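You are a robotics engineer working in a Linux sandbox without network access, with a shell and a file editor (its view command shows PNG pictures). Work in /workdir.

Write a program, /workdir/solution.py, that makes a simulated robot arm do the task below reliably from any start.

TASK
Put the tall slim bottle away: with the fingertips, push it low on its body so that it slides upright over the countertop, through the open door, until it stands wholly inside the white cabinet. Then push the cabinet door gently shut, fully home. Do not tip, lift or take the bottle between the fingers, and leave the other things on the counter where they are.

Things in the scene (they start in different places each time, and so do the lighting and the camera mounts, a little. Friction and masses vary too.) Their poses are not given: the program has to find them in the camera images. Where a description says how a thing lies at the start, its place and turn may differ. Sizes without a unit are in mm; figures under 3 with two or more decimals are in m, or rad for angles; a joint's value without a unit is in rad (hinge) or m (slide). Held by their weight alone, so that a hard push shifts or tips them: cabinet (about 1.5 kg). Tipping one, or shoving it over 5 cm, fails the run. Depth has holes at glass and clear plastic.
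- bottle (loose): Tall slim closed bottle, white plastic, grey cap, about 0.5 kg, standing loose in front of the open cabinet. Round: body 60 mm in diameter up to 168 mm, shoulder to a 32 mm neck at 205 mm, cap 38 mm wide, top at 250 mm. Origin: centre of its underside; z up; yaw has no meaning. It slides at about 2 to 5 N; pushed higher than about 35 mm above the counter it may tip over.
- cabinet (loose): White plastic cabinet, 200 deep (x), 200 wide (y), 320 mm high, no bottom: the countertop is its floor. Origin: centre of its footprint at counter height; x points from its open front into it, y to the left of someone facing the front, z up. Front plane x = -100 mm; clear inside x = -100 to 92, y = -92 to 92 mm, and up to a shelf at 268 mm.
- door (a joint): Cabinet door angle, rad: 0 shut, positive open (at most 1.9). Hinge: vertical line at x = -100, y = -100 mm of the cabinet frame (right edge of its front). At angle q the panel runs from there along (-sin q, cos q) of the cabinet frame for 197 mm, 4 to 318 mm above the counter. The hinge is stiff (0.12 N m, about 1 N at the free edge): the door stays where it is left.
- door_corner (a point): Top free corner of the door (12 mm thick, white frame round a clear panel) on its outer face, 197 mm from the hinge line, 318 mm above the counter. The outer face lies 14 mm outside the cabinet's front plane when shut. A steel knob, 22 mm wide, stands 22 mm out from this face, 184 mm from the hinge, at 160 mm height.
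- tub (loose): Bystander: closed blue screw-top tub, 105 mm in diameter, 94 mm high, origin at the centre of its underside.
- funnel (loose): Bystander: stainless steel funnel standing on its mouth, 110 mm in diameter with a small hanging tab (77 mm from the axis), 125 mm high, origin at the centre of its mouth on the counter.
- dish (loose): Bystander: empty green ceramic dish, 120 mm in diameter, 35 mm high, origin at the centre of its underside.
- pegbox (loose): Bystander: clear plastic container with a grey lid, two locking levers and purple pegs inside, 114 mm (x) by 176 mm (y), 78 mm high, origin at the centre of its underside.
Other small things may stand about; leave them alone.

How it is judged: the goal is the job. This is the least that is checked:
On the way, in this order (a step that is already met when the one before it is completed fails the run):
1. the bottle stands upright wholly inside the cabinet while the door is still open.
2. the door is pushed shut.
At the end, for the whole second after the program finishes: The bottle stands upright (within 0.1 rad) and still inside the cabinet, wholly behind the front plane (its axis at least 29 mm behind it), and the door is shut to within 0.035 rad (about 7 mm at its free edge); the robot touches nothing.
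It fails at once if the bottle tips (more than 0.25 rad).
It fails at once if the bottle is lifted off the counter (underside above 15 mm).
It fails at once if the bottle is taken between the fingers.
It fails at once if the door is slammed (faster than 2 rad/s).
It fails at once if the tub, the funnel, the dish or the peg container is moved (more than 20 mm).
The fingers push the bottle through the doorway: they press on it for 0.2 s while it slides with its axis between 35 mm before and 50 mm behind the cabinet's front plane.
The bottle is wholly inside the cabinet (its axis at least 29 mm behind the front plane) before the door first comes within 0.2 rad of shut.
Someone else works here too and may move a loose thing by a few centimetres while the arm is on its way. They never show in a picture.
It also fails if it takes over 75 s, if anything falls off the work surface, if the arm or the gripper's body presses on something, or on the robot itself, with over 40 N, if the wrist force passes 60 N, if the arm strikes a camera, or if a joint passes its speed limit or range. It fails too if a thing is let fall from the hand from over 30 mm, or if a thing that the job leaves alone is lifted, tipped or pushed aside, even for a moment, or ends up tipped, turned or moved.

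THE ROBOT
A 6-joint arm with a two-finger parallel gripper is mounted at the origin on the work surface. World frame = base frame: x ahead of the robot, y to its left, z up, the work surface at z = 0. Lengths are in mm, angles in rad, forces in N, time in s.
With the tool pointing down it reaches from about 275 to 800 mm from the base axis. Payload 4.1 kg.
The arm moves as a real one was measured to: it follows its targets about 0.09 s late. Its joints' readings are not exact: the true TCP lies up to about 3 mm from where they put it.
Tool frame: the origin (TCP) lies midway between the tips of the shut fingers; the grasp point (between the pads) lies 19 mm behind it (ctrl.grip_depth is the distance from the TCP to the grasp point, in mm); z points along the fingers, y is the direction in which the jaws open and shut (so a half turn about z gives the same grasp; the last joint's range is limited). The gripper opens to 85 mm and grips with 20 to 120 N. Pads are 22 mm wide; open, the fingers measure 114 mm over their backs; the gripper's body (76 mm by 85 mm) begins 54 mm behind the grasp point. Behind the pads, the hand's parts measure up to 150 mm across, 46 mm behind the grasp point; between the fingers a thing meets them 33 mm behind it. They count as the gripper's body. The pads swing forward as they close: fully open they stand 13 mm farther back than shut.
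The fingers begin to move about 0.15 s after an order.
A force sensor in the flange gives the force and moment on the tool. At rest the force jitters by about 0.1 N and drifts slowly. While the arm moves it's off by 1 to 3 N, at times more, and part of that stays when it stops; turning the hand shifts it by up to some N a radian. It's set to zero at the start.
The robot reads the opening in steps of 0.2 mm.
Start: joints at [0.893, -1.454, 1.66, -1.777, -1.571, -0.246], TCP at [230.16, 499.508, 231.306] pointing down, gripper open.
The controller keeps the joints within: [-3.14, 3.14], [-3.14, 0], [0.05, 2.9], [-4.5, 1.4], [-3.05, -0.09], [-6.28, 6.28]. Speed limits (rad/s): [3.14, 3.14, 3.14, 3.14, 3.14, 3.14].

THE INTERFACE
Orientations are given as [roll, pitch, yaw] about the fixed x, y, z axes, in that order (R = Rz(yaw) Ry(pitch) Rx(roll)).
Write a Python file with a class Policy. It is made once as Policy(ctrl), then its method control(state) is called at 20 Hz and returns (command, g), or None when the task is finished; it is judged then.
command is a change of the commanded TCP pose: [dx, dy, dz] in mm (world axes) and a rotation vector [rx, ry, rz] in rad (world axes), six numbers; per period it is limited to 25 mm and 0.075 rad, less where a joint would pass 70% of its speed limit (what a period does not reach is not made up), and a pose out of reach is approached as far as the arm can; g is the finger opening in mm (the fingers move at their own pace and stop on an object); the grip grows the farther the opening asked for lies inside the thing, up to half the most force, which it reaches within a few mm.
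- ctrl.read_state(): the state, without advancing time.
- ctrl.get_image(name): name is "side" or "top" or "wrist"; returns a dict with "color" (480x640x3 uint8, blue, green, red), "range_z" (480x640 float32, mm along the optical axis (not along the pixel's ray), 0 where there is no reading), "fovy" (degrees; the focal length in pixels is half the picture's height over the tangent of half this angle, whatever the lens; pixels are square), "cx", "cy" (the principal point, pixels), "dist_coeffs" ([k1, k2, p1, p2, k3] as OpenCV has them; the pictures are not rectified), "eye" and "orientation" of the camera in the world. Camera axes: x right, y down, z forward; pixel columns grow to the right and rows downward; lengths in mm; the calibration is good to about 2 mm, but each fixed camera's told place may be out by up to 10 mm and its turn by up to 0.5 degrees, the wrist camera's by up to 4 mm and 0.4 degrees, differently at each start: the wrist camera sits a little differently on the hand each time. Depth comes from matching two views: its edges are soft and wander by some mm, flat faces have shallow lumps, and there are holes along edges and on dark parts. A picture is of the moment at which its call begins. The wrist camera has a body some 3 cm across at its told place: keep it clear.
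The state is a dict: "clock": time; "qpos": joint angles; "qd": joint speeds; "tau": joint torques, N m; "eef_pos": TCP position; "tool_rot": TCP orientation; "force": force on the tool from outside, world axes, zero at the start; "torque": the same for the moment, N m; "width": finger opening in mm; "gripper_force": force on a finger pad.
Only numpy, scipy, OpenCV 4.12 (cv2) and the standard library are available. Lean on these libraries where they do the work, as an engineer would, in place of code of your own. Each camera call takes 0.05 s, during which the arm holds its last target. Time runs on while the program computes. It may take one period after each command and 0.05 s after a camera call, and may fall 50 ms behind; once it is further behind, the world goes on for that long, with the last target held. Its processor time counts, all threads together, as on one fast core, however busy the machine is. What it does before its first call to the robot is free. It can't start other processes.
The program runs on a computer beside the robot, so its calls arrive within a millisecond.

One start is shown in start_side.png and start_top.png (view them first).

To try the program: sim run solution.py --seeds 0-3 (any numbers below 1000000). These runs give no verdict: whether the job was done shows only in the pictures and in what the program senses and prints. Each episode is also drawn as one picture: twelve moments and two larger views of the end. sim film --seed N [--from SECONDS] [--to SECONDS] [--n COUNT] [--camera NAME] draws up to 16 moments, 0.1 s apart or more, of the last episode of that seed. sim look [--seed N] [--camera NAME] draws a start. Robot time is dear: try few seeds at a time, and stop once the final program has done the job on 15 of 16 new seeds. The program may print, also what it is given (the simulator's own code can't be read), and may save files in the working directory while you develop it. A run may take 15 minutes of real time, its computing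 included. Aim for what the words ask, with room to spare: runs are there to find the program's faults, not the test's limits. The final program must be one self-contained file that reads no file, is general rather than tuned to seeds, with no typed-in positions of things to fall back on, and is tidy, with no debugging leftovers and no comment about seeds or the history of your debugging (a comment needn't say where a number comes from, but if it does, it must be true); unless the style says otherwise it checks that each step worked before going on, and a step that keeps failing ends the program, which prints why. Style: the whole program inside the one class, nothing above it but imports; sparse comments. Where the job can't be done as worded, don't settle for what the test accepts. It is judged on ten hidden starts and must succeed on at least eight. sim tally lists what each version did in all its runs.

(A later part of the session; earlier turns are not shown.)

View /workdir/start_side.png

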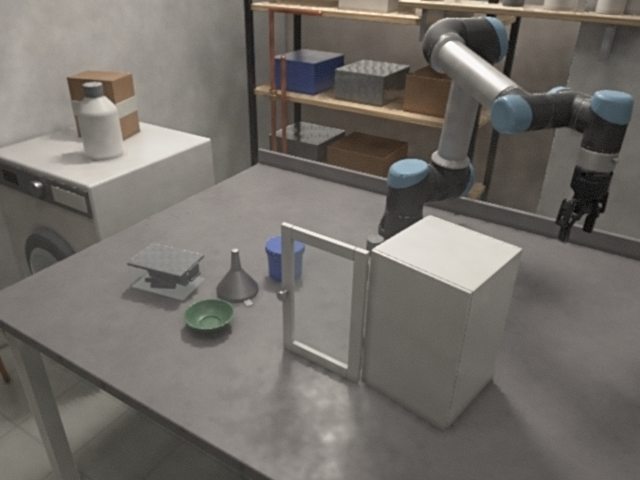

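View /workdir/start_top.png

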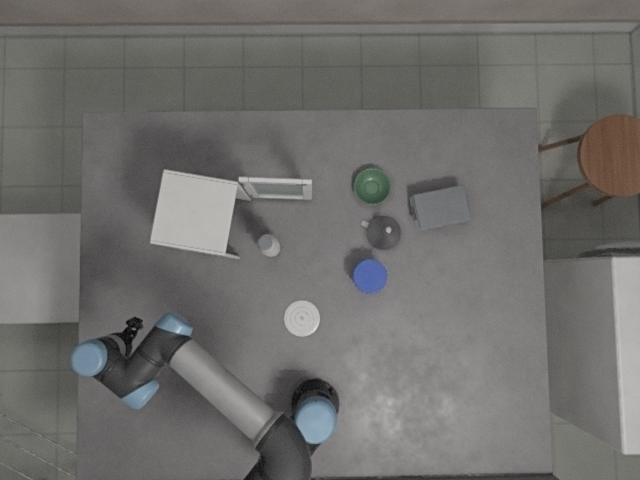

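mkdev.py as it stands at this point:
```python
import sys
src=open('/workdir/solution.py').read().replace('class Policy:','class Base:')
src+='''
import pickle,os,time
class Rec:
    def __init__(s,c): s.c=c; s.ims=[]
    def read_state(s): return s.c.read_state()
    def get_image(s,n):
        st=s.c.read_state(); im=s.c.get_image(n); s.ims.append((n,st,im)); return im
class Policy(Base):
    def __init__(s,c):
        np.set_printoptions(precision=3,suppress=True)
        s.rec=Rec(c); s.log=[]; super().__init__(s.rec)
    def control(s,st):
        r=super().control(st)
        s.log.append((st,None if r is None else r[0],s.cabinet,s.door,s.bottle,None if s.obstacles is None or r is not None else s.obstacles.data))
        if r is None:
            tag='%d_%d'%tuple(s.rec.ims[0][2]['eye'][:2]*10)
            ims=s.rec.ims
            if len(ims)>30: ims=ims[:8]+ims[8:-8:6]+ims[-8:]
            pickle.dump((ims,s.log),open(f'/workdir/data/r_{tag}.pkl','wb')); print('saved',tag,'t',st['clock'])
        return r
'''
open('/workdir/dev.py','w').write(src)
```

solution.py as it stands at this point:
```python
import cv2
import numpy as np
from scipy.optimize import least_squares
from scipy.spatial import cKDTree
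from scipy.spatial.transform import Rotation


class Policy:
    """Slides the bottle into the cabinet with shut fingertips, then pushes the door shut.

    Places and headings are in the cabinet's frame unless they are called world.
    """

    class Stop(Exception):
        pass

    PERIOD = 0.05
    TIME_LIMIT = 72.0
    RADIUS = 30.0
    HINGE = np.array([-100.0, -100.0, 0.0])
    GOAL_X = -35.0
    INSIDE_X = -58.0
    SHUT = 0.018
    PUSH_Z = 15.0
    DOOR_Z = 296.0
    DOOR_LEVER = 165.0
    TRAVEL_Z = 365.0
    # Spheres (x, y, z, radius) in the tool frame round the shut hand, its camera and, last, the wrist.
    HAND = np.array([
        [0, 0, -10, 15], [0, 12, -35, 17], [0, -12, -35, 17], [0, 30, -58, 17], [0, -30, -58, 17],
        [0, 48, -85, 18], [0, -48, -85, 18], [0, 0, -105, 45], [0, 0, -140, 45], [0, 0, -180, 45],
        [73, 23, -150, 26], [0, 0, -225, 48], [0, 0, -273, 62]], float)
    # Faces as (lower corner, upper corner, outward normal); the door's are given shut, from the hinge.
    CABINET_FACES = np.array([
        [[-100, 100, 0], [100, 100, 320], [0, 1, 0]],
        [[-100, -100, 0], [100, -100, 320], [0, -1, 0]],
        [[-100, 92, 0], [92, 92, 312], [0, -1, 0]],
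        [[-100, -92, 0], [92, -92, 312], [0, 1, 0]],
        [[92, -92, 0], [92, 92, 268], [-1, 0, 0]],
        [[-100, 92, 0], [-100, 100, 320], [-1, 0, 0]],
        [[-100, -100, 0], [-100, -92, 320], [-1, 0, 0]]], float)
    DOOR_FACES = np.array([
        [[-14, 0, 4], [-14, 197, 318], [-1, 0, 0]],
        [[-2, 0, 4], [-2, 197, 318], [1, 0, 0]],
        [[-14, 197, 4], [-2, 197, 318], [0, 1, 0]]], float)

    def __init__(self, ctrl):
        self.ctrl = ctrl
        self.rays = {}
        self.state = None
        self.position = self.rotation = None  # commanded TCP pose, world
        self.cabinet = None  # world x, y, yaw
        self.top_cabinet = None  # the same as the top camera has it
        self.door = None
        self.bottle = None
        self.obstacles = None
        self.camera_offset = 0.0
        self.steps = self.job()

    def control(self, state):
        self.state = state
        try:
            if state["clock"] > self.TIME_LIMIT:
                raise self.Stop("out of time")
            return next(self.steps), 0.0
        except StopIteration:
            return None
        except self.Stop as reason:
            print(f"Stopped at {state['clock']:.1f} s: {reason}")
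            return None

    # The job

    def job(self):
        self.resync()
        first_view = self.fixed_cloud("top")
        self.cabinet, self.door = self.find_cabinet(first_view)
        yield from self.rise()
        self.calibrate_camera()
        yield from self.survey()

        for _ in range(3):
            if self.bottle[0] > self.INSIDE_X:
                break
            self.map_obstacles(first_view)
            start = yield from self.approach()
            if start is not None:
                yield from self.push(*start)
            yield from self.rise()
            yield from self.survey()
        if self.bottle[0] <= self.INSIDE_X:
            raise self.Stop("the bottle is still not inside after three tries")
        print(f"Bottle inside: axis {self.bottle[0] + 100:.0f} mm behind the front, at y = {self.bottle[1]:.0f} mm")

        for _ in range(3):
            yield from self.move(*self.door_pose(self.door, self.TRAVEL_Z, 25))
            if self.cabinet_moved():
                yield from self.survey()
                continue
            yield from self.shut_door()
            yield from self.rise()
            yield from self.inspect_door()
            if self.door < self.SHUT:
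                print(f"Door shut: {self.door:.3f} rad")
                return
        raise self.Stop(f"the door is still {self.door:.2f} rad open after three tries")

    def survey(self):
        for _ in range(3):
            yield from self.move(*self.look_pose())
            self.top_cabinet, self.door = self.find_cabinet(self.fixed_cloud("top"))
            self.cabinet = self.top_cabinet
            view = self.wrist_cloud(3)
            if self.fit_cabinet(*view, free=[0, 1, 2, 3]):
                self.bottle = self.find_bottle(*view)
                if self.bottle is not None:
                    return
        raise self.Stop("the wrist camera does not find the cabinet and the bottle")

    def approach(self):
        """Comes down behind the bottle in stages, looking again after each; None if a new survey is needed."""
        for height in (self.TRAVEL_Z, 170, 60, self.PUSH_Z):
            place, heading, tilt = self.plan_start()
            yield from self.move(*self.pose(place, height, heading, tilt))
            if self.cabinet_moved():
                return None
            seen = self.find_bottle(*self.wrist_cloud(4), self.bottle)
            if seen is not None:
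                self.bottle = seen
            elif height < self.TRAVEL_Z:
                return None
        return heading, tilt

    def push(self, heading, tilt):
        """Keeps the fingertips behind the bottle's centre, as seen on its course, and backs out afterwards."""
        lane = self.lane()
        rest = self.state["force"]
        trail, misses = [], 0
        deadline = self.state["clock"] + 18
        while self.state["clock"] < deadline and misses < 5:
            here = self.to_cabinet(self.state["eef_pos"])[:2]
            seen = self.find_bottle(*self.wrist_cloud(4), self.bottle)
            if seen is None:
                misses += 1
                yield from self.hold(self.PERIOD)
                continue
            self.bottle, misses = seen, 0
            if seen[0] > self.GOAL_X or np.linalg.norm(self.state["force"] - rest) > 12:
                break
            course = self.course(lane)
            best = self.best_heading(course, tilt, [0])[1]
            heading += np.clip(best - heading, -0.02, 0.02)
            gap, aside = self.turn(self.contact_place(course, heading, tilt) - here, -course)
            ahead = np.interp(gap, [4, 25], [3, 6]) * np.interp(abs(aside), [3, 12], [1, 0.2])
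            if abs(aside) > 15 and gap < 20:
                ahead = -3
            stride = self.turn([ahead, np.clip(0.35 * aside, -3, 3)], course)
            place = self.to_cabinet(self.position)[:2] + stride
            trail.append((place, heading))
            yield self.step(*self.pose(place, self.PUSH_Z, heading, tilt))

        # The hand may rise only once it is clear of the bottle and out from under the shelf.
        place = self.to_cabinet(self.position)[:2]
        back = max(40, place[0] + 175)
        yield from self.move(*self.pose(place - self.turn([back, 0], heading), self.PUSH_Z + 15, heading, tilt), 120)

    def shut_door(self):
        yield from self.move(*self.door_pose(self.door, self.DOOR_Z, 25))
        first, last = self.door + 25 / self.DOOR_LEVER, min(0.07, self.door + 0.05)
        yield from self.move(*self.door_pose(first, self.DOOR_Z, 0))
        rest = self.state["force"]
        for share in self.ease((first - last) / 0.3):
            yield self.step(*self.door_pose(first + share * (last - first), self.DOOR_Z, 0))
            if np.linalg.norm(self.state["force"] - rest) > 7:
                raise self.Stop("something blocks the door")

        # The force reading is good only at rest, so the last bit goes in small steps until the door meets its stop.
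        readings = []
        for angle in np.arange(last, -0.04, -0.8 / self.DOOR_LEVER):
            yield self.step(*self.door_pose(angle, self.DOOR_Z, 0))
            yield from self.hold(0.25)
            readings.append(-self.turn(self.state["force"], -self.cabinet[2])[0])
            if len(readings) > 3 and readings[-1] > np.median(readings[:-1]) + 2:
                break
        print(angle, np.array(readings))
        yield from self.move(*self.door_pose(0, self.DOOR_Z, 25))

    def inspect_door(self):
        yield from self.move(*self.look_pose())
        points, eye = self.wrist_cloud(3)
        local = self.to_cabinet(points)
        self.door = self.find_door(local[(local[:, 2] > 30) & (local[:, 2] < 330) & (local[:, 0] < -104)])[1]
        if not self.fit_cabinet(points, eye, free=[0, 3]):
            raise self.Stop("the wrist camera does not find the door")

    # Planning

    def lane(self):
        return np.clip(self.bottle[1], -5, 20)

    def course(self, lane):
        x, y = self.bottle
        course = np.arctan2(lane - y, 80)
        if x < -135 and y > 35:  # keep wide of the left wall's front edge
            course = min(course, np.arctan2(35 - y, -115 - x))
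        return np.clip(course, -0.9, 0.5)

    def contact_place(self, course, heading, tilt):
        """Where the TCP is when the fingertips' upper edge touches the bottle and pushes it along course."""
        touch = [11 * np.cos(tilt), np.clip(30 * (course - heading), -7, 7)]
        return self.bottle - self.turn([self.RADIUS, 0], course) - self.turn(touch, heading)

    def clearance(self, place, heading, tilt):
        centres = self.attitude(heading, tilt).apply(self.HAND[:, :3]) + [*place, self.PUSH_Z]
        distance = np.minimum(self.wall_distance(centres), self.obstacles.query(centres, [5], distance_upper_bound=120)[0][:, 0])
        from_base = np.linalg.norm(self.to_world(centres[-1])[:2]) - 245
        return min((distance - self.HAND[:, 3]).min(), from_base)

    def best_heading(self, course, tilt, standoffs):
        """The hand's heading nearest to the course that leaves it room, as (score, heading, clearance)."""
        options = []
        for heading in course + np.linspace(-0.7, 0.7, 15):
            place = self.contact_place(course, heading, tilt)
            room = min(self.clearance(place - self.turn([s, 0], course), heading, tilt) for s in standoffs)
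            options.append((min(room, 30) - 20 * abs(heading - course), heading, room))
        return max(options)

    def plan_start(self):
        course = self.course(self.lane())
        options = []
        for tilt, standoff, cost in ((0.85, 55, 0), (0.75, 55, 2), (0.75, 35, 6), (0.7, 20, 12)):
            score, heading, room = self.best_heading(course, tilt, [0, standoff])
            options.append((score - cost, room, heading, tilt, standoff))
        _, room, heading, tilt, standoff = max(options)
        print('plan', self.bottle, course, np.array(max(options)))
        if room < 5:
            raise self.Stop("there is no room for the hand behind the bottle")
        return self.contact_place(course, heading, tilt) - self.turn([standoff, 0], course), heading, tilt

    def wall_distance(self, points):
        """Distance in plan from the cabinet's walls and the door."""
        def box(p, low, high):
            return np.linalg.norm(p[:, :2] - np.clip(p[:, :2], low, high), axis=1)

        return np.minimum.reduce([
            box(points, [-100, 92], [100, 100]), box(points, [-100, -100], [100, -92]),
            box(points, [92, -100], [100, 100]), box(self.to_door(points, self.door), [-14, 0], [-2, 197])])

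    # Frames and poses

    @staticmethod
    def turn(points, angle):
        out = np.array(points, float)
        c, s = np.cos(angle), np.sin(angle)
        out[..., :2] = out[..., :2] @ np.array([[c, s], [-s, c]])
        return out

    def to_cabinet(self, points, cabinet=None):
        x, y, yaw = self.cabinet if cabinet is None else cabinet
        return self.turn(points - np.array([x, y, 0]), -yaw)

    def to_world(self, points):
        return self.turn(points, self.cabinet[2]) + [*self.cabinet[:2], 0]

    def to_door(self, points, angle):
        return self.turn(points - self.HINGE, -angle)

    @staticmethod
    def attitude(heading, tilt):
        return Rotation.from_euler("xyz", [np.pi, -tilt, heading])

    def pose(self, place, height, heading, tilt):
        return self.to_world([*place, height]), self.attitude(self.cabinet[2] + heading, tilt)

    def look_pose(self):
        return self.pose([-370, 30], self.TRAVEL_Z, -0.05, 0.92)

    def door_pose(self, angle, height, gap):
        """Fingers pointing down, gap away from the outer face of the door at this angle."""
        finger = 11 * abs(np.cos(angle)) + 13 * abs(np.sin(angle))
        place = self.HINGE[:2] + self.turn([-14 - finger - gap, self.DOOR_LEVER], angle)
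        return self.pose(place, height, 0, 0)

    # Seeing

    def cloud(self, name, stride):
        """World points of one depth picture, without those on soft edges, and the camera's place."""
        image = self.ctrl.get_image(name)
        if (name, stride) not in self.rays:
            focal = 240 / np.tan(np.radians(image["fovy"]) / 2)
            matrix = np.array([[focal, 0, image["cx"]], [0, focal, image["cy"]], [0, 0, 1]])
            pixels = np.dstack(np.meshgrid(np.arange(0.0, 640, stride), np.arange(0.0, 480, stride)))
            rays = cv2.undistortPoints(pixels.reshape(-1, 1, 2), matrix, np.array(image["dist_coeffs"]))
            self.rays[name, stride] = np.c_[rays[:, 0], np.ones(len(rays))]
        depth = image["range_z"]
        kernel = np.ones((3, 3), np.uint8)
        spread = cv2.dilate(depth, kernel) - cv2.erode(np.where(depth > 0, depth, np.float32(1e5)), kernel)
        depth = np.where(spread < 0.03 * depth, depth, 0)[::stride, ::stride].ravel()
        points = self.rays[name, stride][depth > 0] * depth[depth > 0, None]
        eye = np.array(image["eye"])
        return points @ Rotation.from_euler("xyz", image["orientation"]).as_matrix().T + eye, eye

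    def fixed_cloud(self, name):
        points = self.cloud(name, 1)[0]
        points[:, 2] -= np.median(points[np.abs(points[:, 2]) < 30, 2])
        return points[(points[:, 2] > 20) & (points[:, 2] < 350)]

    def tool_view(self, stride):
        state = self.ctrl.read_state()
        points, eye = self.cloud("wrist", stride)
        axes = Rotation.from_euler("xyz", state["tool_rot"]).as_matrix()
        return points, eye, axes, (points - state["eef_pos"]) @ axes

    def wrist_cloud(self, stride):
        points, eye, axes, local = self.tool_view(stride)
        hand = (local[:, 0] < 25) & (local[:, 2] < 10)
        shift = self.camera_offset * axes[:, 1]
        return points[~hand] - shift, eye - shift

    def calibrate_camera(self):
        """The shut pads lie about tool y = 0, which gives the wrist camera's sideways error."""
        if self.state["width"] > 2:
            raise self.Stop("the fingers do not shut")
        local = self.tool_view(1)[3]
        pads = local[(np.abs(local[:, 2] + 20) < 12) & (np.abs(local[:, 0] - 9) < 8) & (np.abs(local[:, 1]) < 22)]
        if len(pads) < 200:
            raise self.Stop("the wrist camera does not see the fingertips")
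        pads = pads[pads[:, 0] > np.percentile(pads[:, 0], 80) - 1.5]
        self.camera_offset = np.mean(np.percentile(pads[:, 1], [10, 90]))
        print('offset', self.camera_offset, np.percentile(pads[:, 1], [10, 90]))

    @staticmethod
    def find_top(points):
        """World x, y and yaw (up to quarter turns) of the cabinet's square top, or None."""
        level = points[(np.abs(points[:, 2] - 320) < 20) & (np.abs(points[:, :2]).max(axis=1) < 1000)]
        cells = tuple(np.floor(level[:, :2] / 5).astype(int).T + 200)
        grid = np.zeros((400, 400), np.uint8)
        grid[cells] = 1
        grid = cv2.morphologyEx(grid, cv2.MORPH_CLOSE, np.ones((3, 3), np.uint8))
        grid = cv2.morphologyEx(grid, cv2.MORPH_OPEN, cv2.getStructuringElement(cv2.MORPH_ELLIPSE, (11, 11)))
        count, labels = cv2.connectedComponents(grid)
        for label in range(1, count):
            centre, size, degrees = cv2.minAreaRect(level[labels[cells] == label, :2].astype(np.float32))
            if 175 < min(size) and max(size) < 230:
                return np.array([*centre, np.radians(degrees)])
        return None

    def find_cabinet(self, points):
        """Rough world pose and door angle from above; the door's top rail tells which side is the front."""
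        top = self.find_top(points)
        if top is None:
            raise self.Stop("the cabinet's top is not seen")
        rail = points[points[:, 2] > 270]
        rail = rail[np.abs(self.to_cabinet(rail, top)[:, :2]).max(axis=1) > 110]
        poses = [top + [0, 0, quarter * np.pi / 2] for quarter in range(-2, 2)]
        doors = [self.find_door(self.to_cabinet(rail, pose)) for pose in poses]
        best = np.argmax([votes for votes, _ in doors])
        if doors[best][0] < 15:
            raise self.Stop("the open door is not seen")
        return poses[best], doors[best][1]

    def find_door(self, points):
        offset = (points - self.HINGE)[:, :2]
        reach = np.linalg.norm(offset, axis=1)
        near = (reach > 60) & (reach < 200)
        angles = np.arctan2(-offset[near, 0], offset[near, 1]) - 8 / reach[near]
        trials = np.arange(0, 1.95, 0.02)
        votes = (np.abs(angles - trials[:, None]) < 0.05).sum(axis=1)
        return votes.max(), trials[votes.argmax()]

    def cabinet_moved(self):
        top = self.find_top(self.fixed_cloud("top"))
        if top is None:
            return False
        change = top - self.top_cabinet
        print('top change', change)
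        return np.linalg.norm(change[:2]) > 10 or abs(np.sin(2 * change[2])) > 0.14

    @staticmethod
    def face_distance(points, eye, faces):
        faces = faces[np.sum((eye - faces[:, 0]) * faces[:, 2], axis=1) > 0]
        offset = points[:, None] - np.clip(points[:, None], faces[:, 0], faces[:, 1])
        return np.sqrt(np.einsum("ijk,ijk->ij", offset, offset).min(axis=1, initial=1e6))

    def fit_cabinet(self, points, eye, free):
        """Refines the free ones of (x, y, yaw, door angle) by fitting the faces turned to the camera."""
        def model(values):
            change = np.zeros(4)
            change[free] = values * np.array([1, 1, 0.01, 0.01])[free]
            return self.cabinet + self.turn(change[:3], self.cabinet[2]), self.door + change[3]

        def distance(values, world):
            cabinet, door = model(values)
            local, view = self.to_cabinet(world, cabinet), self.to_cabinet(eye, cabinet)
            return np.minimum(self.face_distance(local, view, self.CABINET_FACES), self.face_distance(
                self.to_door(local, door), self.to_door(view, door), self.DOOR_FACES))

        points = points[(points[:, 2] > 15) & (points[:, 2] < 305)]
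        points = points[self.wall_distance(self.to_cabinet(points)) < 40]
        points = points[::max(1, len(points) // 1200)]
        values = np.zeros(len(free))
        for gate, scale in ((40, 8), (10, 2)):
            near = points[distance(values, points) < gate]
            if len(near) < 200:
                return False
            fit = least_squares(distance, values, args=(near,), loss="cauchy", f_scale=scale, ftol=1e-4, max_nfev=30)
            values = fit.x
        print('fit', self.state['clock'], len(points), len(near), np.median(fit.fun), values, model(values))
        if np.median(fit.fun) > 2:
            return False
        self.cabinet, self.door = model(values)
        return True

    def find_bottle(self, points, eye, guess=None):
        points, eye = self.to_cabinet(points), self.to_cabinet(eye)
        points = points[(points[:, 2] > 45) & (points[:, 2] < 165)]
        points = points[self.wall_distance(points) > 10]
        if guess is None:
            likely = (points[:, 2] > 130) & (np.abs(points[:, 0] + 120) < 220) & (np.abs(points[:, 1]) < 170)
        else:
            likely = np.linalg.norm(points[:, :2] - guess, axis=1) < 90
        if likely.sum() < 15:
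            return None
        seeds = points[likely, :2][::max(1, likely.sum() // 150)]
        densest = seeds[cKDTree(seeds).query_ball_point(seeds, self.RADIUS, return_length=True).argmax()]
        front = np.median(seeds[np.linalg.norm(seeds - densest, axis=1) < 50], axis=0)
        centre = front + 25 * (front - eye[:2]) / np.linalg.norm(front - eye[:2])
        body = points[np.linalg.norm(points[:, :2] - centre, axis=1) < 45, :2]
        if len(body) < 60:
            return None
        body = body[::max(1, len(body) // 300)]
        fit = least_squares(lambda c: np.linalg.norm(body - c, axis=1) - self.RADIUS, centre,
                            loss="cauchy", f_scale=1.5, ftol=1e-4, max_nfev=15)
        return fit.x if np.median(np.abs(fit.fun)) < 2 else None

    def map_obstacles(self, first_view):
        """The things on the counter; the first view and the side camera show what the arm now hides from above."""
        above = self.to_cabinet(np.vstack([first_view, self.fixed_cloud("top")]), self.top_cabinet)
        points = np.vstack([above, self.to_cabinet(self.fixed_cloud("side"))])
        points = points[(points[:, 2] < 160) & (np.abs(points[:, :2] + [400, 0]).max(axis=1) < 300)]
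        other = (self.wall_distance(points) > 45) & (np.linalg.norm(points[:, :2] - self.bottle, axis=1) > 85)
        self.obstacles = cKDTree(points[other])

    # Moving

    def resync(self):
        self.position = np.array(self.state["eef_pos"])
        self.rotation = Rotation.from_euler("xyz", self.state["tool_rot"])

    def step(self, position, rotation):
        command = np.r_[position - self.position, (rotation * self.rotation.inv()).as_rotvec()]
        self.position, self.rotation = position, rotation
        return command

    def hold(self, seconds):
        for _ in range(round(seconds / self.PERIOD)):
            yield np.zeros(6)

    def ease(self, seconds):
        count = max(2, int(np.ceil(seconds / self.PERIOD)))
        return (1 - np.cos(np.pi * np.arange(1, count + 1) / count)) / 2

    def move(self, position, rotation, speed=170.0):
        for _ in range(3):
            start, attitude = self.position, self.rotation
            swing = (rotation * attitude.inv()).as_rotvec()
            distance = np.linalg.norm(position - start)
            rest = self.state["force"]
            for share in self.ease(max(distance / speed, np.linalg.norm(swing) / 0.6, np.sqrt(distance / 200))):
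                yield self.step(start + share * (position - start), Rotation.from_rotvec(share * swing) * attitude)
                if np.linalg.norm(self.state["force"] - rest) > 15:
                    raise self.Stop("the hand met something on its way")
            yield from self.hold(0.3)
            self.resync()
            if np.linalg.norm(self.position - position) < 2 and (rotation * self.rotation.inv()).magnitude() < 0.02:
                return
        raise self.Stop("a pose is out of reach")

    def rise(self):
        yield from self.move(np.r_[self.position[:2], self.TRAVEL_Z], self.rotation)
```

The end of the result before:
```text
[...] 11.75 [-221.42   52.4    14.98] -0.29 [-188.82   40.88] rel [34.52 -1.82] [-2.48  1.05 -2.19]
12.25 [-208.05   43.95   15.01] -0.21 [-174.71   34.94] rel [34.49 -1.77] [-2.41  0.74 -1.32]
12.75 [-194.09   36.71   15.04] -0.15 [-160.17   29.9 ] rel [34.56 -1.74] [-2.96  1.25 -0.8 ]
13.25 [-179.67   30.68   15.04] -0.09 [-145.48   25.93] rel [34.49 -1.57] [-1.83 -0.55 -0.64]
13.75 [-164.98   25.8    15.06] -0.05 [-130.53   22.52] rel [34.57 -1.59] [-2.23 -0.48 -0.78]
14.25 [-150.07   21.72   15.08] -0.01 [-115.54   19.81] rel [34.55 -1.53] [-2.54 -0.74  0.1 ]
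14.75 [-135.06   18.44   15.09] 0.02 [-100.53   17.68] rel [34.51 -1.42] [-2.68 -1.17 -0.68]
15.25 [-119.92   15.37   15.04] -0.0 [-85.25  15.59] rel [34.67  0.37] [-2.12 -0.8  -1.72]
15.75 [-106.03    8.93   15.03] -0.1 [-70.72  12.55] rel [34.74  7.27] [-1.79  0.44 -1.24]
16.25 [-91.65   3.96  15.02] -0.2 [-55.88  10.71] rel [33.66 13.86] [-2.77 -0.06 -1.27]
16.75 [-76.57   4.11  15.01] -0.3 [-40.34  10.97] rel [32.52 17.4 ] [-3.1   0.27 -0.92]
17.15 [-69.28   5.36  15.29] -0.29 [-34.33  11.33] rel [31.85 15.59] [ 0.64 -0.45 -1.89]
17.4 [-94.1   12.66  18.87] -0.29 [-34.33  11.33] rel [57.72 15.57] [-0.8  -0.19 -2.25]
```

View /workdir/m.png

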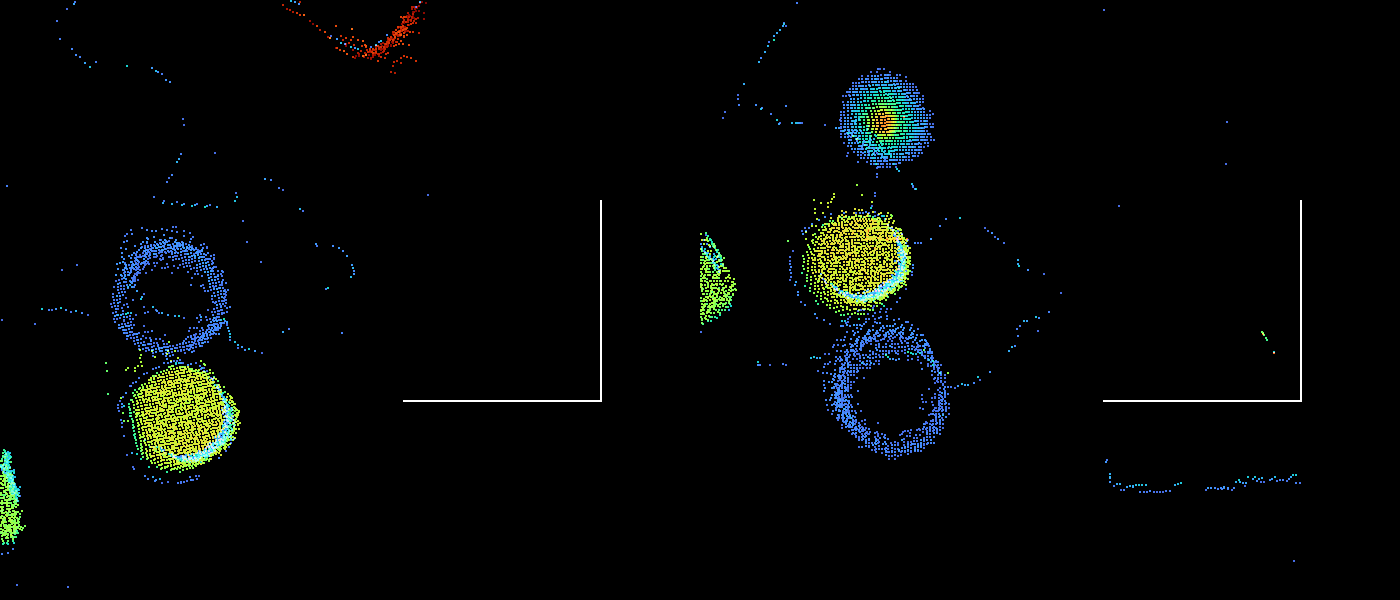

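```bash
cd /workdir; python3 - <<'E'
s=open('solution.py').read()
def rep(a,b):
    global s
    assert s.count(a)==1,a
    s=s.replace(a,b)
rep('''        above = self.to_cabinet(np.vstack([first_view, self.fixed_cloud("top")]), self.top_cabinet)
        points = np.vstack([above, self.to_cabinet(self.fixed_cloud("side"))])
        points = points[(points[:, 2] < 160) & (np.abs(points[:, :2] + [400, 0]).max(axis=1) < 300)]
        other = (self.wall_distance(points) > 45) & (np.linalg.norm(points[:, :2] - self.bottle, axis=1) > 85)
        self.obstacles = cKDTree(points[other])
''','''        views = [self.to_cabinet(view, self.top_cabinet) for view in (first_view, self.fixed_cloud("top"))]
        solid = []
        for points in views + [self.to_cabinet(self.fixed_cloud("side"))]:
            points = points[(points[:, 2] < 160) & (np.abs(points[:, :2] + [400, 0]).max(axis=1) < 300)]
            points = points[(self.wall_distance(points) > 45) & (np.linalg.norm(points[:, :2] - self.bottle, axis=1) > 85)]
            solid.append(points[cKDTree(points).query_ball_point(points, 10, return_length=True) > 11])
        self.obstacles = cKDTree(np.vstack(solid))
''')
rep('''        distance = np.minimum(self.wall_distance(centres), self.obstacles.query(centres, [5], distance_upper_bound=120)[0][:, 0])
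''','''        distance = np.minimum(self.wall_distance(centres), self.obstacles.query(centres, distance_upper_bound=100)[0])
''')
rep('''        trail, misses = [], 0
''','''        place = self.to_cabinet(self.position)[:2]
        trail, misses = [(place, heading)], 0
''')
rep('''            place = self.to_cabinet(self.position)[:2] + stride
''','''            place = place + stride
''')
rep('''        place = self.to_cabinet(self.position)[:2]
        back = max(40, place[0] + 175)
        yield from self.move(*self.pose(place - self.turn([back, 0], heading), self.PUSH_Z + 15, heading, tilt), 120)
''','''        clear_x = min(place[0] - 40, -175)
        place, heading = next((stop for stop in reversed(trail) if stop[0][0] < clear_x), trail[0])
        yield from self.move(*self.pose(place, self.PUSH_Z + 10, heading, tilt), speed=120)
''')
rep("min(0.07, self.door + 0.05)","min(0.06, self.door + 0.04)")
rep("np.arange(last, -0.04, -0.8 / self.DOOR_LEVER)","np.arange(last, -0.06, -0.6 / self.DOOR_LEVER)")
rep("np.median(readings[:-1]) + 2:","np.median(readings[-12:-1]) + 1.5:")
rep("abs(np.sin(2 * change[2])) > 0.14","abs(np.sin(2 * change[2])) > 0.2")
rep("heading += np.clip(best - heading, -0.02, 0.02)","heading += np.clip(best - heading, -0.025, 0.025)")
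rep("options.append((min(room, 30) - 20 * abs(heading - course), heading, room))","options.append((min(room, 25) - 25 * abs(heading - course), heading, room))")
open('solution.py','w').write(s)
E
python3 mkdev.py; sim run dev.py --seeds 2-7 | grep -v "top change"
```

```text
seed 2: ran (40.4 s, 0.05 s of it while the program computed)
  peaks (forces smoothed over 0.04 s; joint_speed as a share of its limit): {'wrist_N': 2.42, 'joint_speed': 0.38}
  printed:
    offset 1.1900699001027262 [-3.767  6.147]
    fit 4.9 1345 1267 0.7289128130807256 [-4.451  6.428 -1.935  5.377] (array([600.949, 339.883,   1.299]), np.float64(1.6337707133718766))
    plan [-187.172    5.514] 0.0 [25.   53.25  0.    0.85 55.  ]
    plan [-187.172    5.514] 0.0 [25.   53.25  0.    0.85 55.  ]
    plan [-187.528    7.302] 0.0 [25.    55.056  0.     0.85  55.   ]
    plan [-188.124    7.728] 0.0 [25.   55.52  0.    0.85 55.  ]
    fit 21.35 1207 1125 0.7233339817286009 [-5.131  4.929 -0.663  3.258] (array([601.463, 339.631,   1.299]), np.float64(1.6325798904307742))
    Bottle inside: axis 72 mm behind the front, at y = 7 mm
    0.0018181818181817744 [1.05  1.144 0.919 0.851 0.861 0.742 1.029 0.783 0.805 0.932 1.193 1.382
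     1.176 1.385 1.805 1.231 3.164]
    fit 39.05 1299 1275 0.6408436526936949 [ 0.466 -3.476] (array([601.589, 340.08 ,   1.299]), np.float64(0.005242503604950585))
    Door shut: 0.005 rad
    saved 3841_112 t 39.05
seed 3: ran (41.5 s)
  peaks (forces smoothed over 0.04 s; joint_speed as a share of its limit): {'wrist_N': 3.43, 'joint_speed': 0.52}
  printed:
    offset 0.9325381404333473 [-3.888  5.753]
    fit 4.5 1285 1200 0.7992547368946958 [ 9.673  3.772 -4.492 12.211] (array([452.752, 394.048,   1.435]), np.float64(1.5221058887550023))
    plan [-203.905   24.987] -0.062263121516625906 [25.    58.569 -0.062  0.85  55.   ]
    plan [-203.905   24.987] -0.062263121516625906 [25.    58.569 -0.062  0.85  55.   ]
    plan [-203.532   25.35 ] -0.06677061711679795 [25.    59.365 -0.067  0.85  55.   ]
    plan [-203.983   25.628] -0.0702390636496521 [25.    60.083 -0.07   0.85  55.   ]
    fit 21.3 2211 2034 0.7867456340348014 [ 6.885  2.689  2.421 -0.159] (array([452.508, 394.055,   1.437]), np.float64(1.518412227879801))
    Bottle inside: axis 70 mm behind the front, at y = 16 mm
    -0.016363636363636413 [0.881 0.967 0.936 0.987 0.828 0.842 0.674 0.95  1.394 0.752 0.784 0.711
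     0.719 0.603 0.402 0.503 0.623 0.998 1.043 1.159 1.154 3.647]
    fit 40.15 1248 1221 0.69123167762476 [ 0.317 -4.124] (array([452.551, 394.369,   1.437]), np.float64(-0.0012428753726855118))
    Door shut: -0.001 rad
    saved 3966_-52 t 40.15
seed 4: ran (41.25 s)
  peaks (forces smoothed over 0.04 s; joint_speed as a share of its limit): {'wrist_N': 3.81, 'joint_speed': 0.43}
  printed:
    offset 0.8912213908305531 [-4.059  5.841]
    fit 4.8 1455 1376 0.9242472950510556 [ 4.411 -4.085  6.478 -7.121] (array([601.656, 348.789,   1.308]), np.float64(1.628792201450663))
    plan [-205.487   45.438] -0.3078652298430379 [ 25.    110.016  -0.308   0.85   55.   ]
    plan [-205.487   45.438] -0.3078652298430379 [ 25.    110.016  -0.308   0.85   55.   ]
    plan [-204.934   45.349] -0.30685148790597355 [ 25.    110.398  -0.307   0.85   55.   ]
    plan [-205.107   46.177] -0.31623651614164683 [ 25.    106.923  -0.316   0.85   55.   ]
    fit 21.6 2377 2220 0.925984848675383 [ 1.59  -5.209  4.282 -3.176] (array([601.6  , 349.11 ,   1.309]), np.float64(1.6282444928347877))
    Bottle inside: axis 68 mm behind the front, at y = 12 mm
    -0.0054545454545455035 [-0.055  0.244  0.278  0.68   1.263  0.787  0.603  0.91   0.636  1.148
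      0.666  1.026  0.833  0.937  0.981  0.935  1.02   1.11   3.42 ]
    fit 39.9 1249 1225 0.6835908797263492 [ 0.96  -4.363] (array([601.849, 350.037,   1.309]), np.float64(-0.0036319473890675524))
    Door shut: -0.004 rad
    saved 3710_-174 t 39.9
seed 5: ran (38.76 s, 0.16 s of it while the program computed)
  peaks (forces smoothed over 0.04 s; joint_speed as a share of its limit): {'wrist_N': 3.41, 'joint_speed': 0.38}
  printed:
    offset 1.7992181513691534 [-3.389  6.987]
    fit 4.95 1251 1173 0.7088106805857279 [ 0.81  -0.052  3.316 -2.45 ] (array([589.866, 341.131,   1.349]), np.float64(1.5155037811587562))
    plan [-207.264   20.21 ] -0.002619145448992945 [25.    46.652 -0.003  0.85  55.   ]
    plan [-207.264   20.21 ] -0.002619145448992945 [25.    46.652 -0.003  0.85  55.   ]
    plan [-207.874   21.378] -0.017223505852947067 [25.    49.499 -0.017  0.85  55.   ]
    plan [-208.488   21.428] -0.01784268478086319 [25.    49.736 -0.018  0.85  55.   ]
    fit 21.8083 2195 2032 0.7407752190771799 [ 0.081 -0.5    0.525  1.49 ] (array([589.834, 341.072,   1.35 ]), np.float64(1.5149034978251945))
    Bottle inside: axis 71 mm behind the front, at y = 15 mm
    0.023636363636363608 [1.124 0.723 0.985 1.025 1.262 1.153 1.479 1.337 1.395 1.519 4.442]
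    fit 37.3083 1245 1221 0.6974153418134534 [ 0.789 -5.525] (array([590.007, 341.842,   1.35 ]), np.float64(0.0047532752370021275))
    Door shut: 0.005 rad
    saved 3812_67 t 37.3083
seed 6: ran (42.45 s)
  peaks (forces smoothed over 0.04 s; joint_speed as a share of its limit): {'wrist_N': 2.37, 'joint_speed': 0.36}
  printed:
    offset 1.9142551479804033 [-2.947  6.776]
    fit 5.15 1446 1372 0.7747930018417168 [ 1.888 -4.032 -1.218  5.886] (array([603.481, 321.183,   1.38 ]), np.float64(1.718857856111779))
    plan [-191.853   36.475] -0.2031033373676786 [25.    49.782 -0.203  0.85  55.   ]
    plan [-191.853   36.475] -0.2031033373676786 [25.    49.782 -0.203  0.85  55.   ]
    plan [-191.81    37.819] -0.21916383554282928 [25.    50.57  -0.219  0.85  55.   ]
    plan [-192.091   38.394] -0.22600069969249514 [25.    50.793 -0.226  0.85  55.   ]
    fit 21.6 1252 1182 0.7360559807980138 [ 0.482 -3.508 -0.436  3.834] (array([603.52 , 321.268,   1.38 ]), np.float64(1.7183436955966123))
    Bottle inside: axis 69 mm behind the front, at y = 28 mm
    -0.016363636363636413 [0.33  0.786 0.901 0.786 0.931 0.663 0.971 1.148 0.912 0.969 0.706 0.728
     1.321 0.885 0.522 0.803 0.743 0.749 0.812 1.085 0.989 2.57 ]
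    fit 41.1 1253 1226 0.6454854486023551 [ 0.622 -3.716] (array([603.638, 321.879,   1.38 ]), np.float64(0.002839218823848258))
    Door shut: 0.003 rad
    saved 4066_-182 t 41.1
seed 7: ran (40.95 s)
  peaks (forces smoothed over 0.04 s; joint_speed as a share of its limit): {'wrist_N': 3.45, 'joint_speed': 0.38}
  printed:
    offset -0.4778482511524529 [-5.421  4.465]
    fit 4.85 1324 1245 0.8732735909700984 [ 0.722 -1.55   3.299 -3.75 ] (array([589.249, 354.324,   1.343]), np.float64(1.5624991856511488))
    plan [-177.451   -4.654] 0.0 [25.    29.863  0.     0.85  55.   ]
    plan [-177.451   -4.654] 0.0 [25.    29.863  0.     0.85  55.   ]
    plan [-176.957   -3.502] 0.0 [25.    31.018  0.     0.85  55.   ]
    plan [-176.987   -2.683] 0.0 [25.    31.837  0.     0.85  55.   ]
    fit 20.9 2273 2110 0.8468851535990071 [ 1.169 -2.576  4.775 -7.759] (array([589.137, 354.611,   1.343]), np.float64(1.5624101993124841))
    Bottle inside: axis 69 mm behind the front, at y = -12 mm
    -0.012727272727272781 [0.651 1.049 0.706 0.832 0.674 0.868 0.665 0.46  0.302 0.448 0.428 0.207
     0.427 0.812 0.705 0.845 0.906 1.266 1.427 1.474 4.025]
    fit 39.6 1277 1255 0.6305186582307236 [ 0.548 -3.94 ] (array([589.26 , 355.145,   1.343]), np.float64(0.000600591595078255))
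    Door shut: 0.001 rad
    saved 3649_-153 t 39.6
seed 2 drawn, picture: /workdir/pics/film_16_2.png
seed 3 drawn, picture: /workdir/pics/film_16_3.png
seed 4 drawn, picture: /workdir/pics/film_16_4.png
seed 5 drawn, picture: /workdir/pics/film_16_5.png
seed 6 drawn, picture: /workdir/pics/film_16_6.png
seed 7 drawn, picture: /workdir/pics/film_16_7.png
6 run
```

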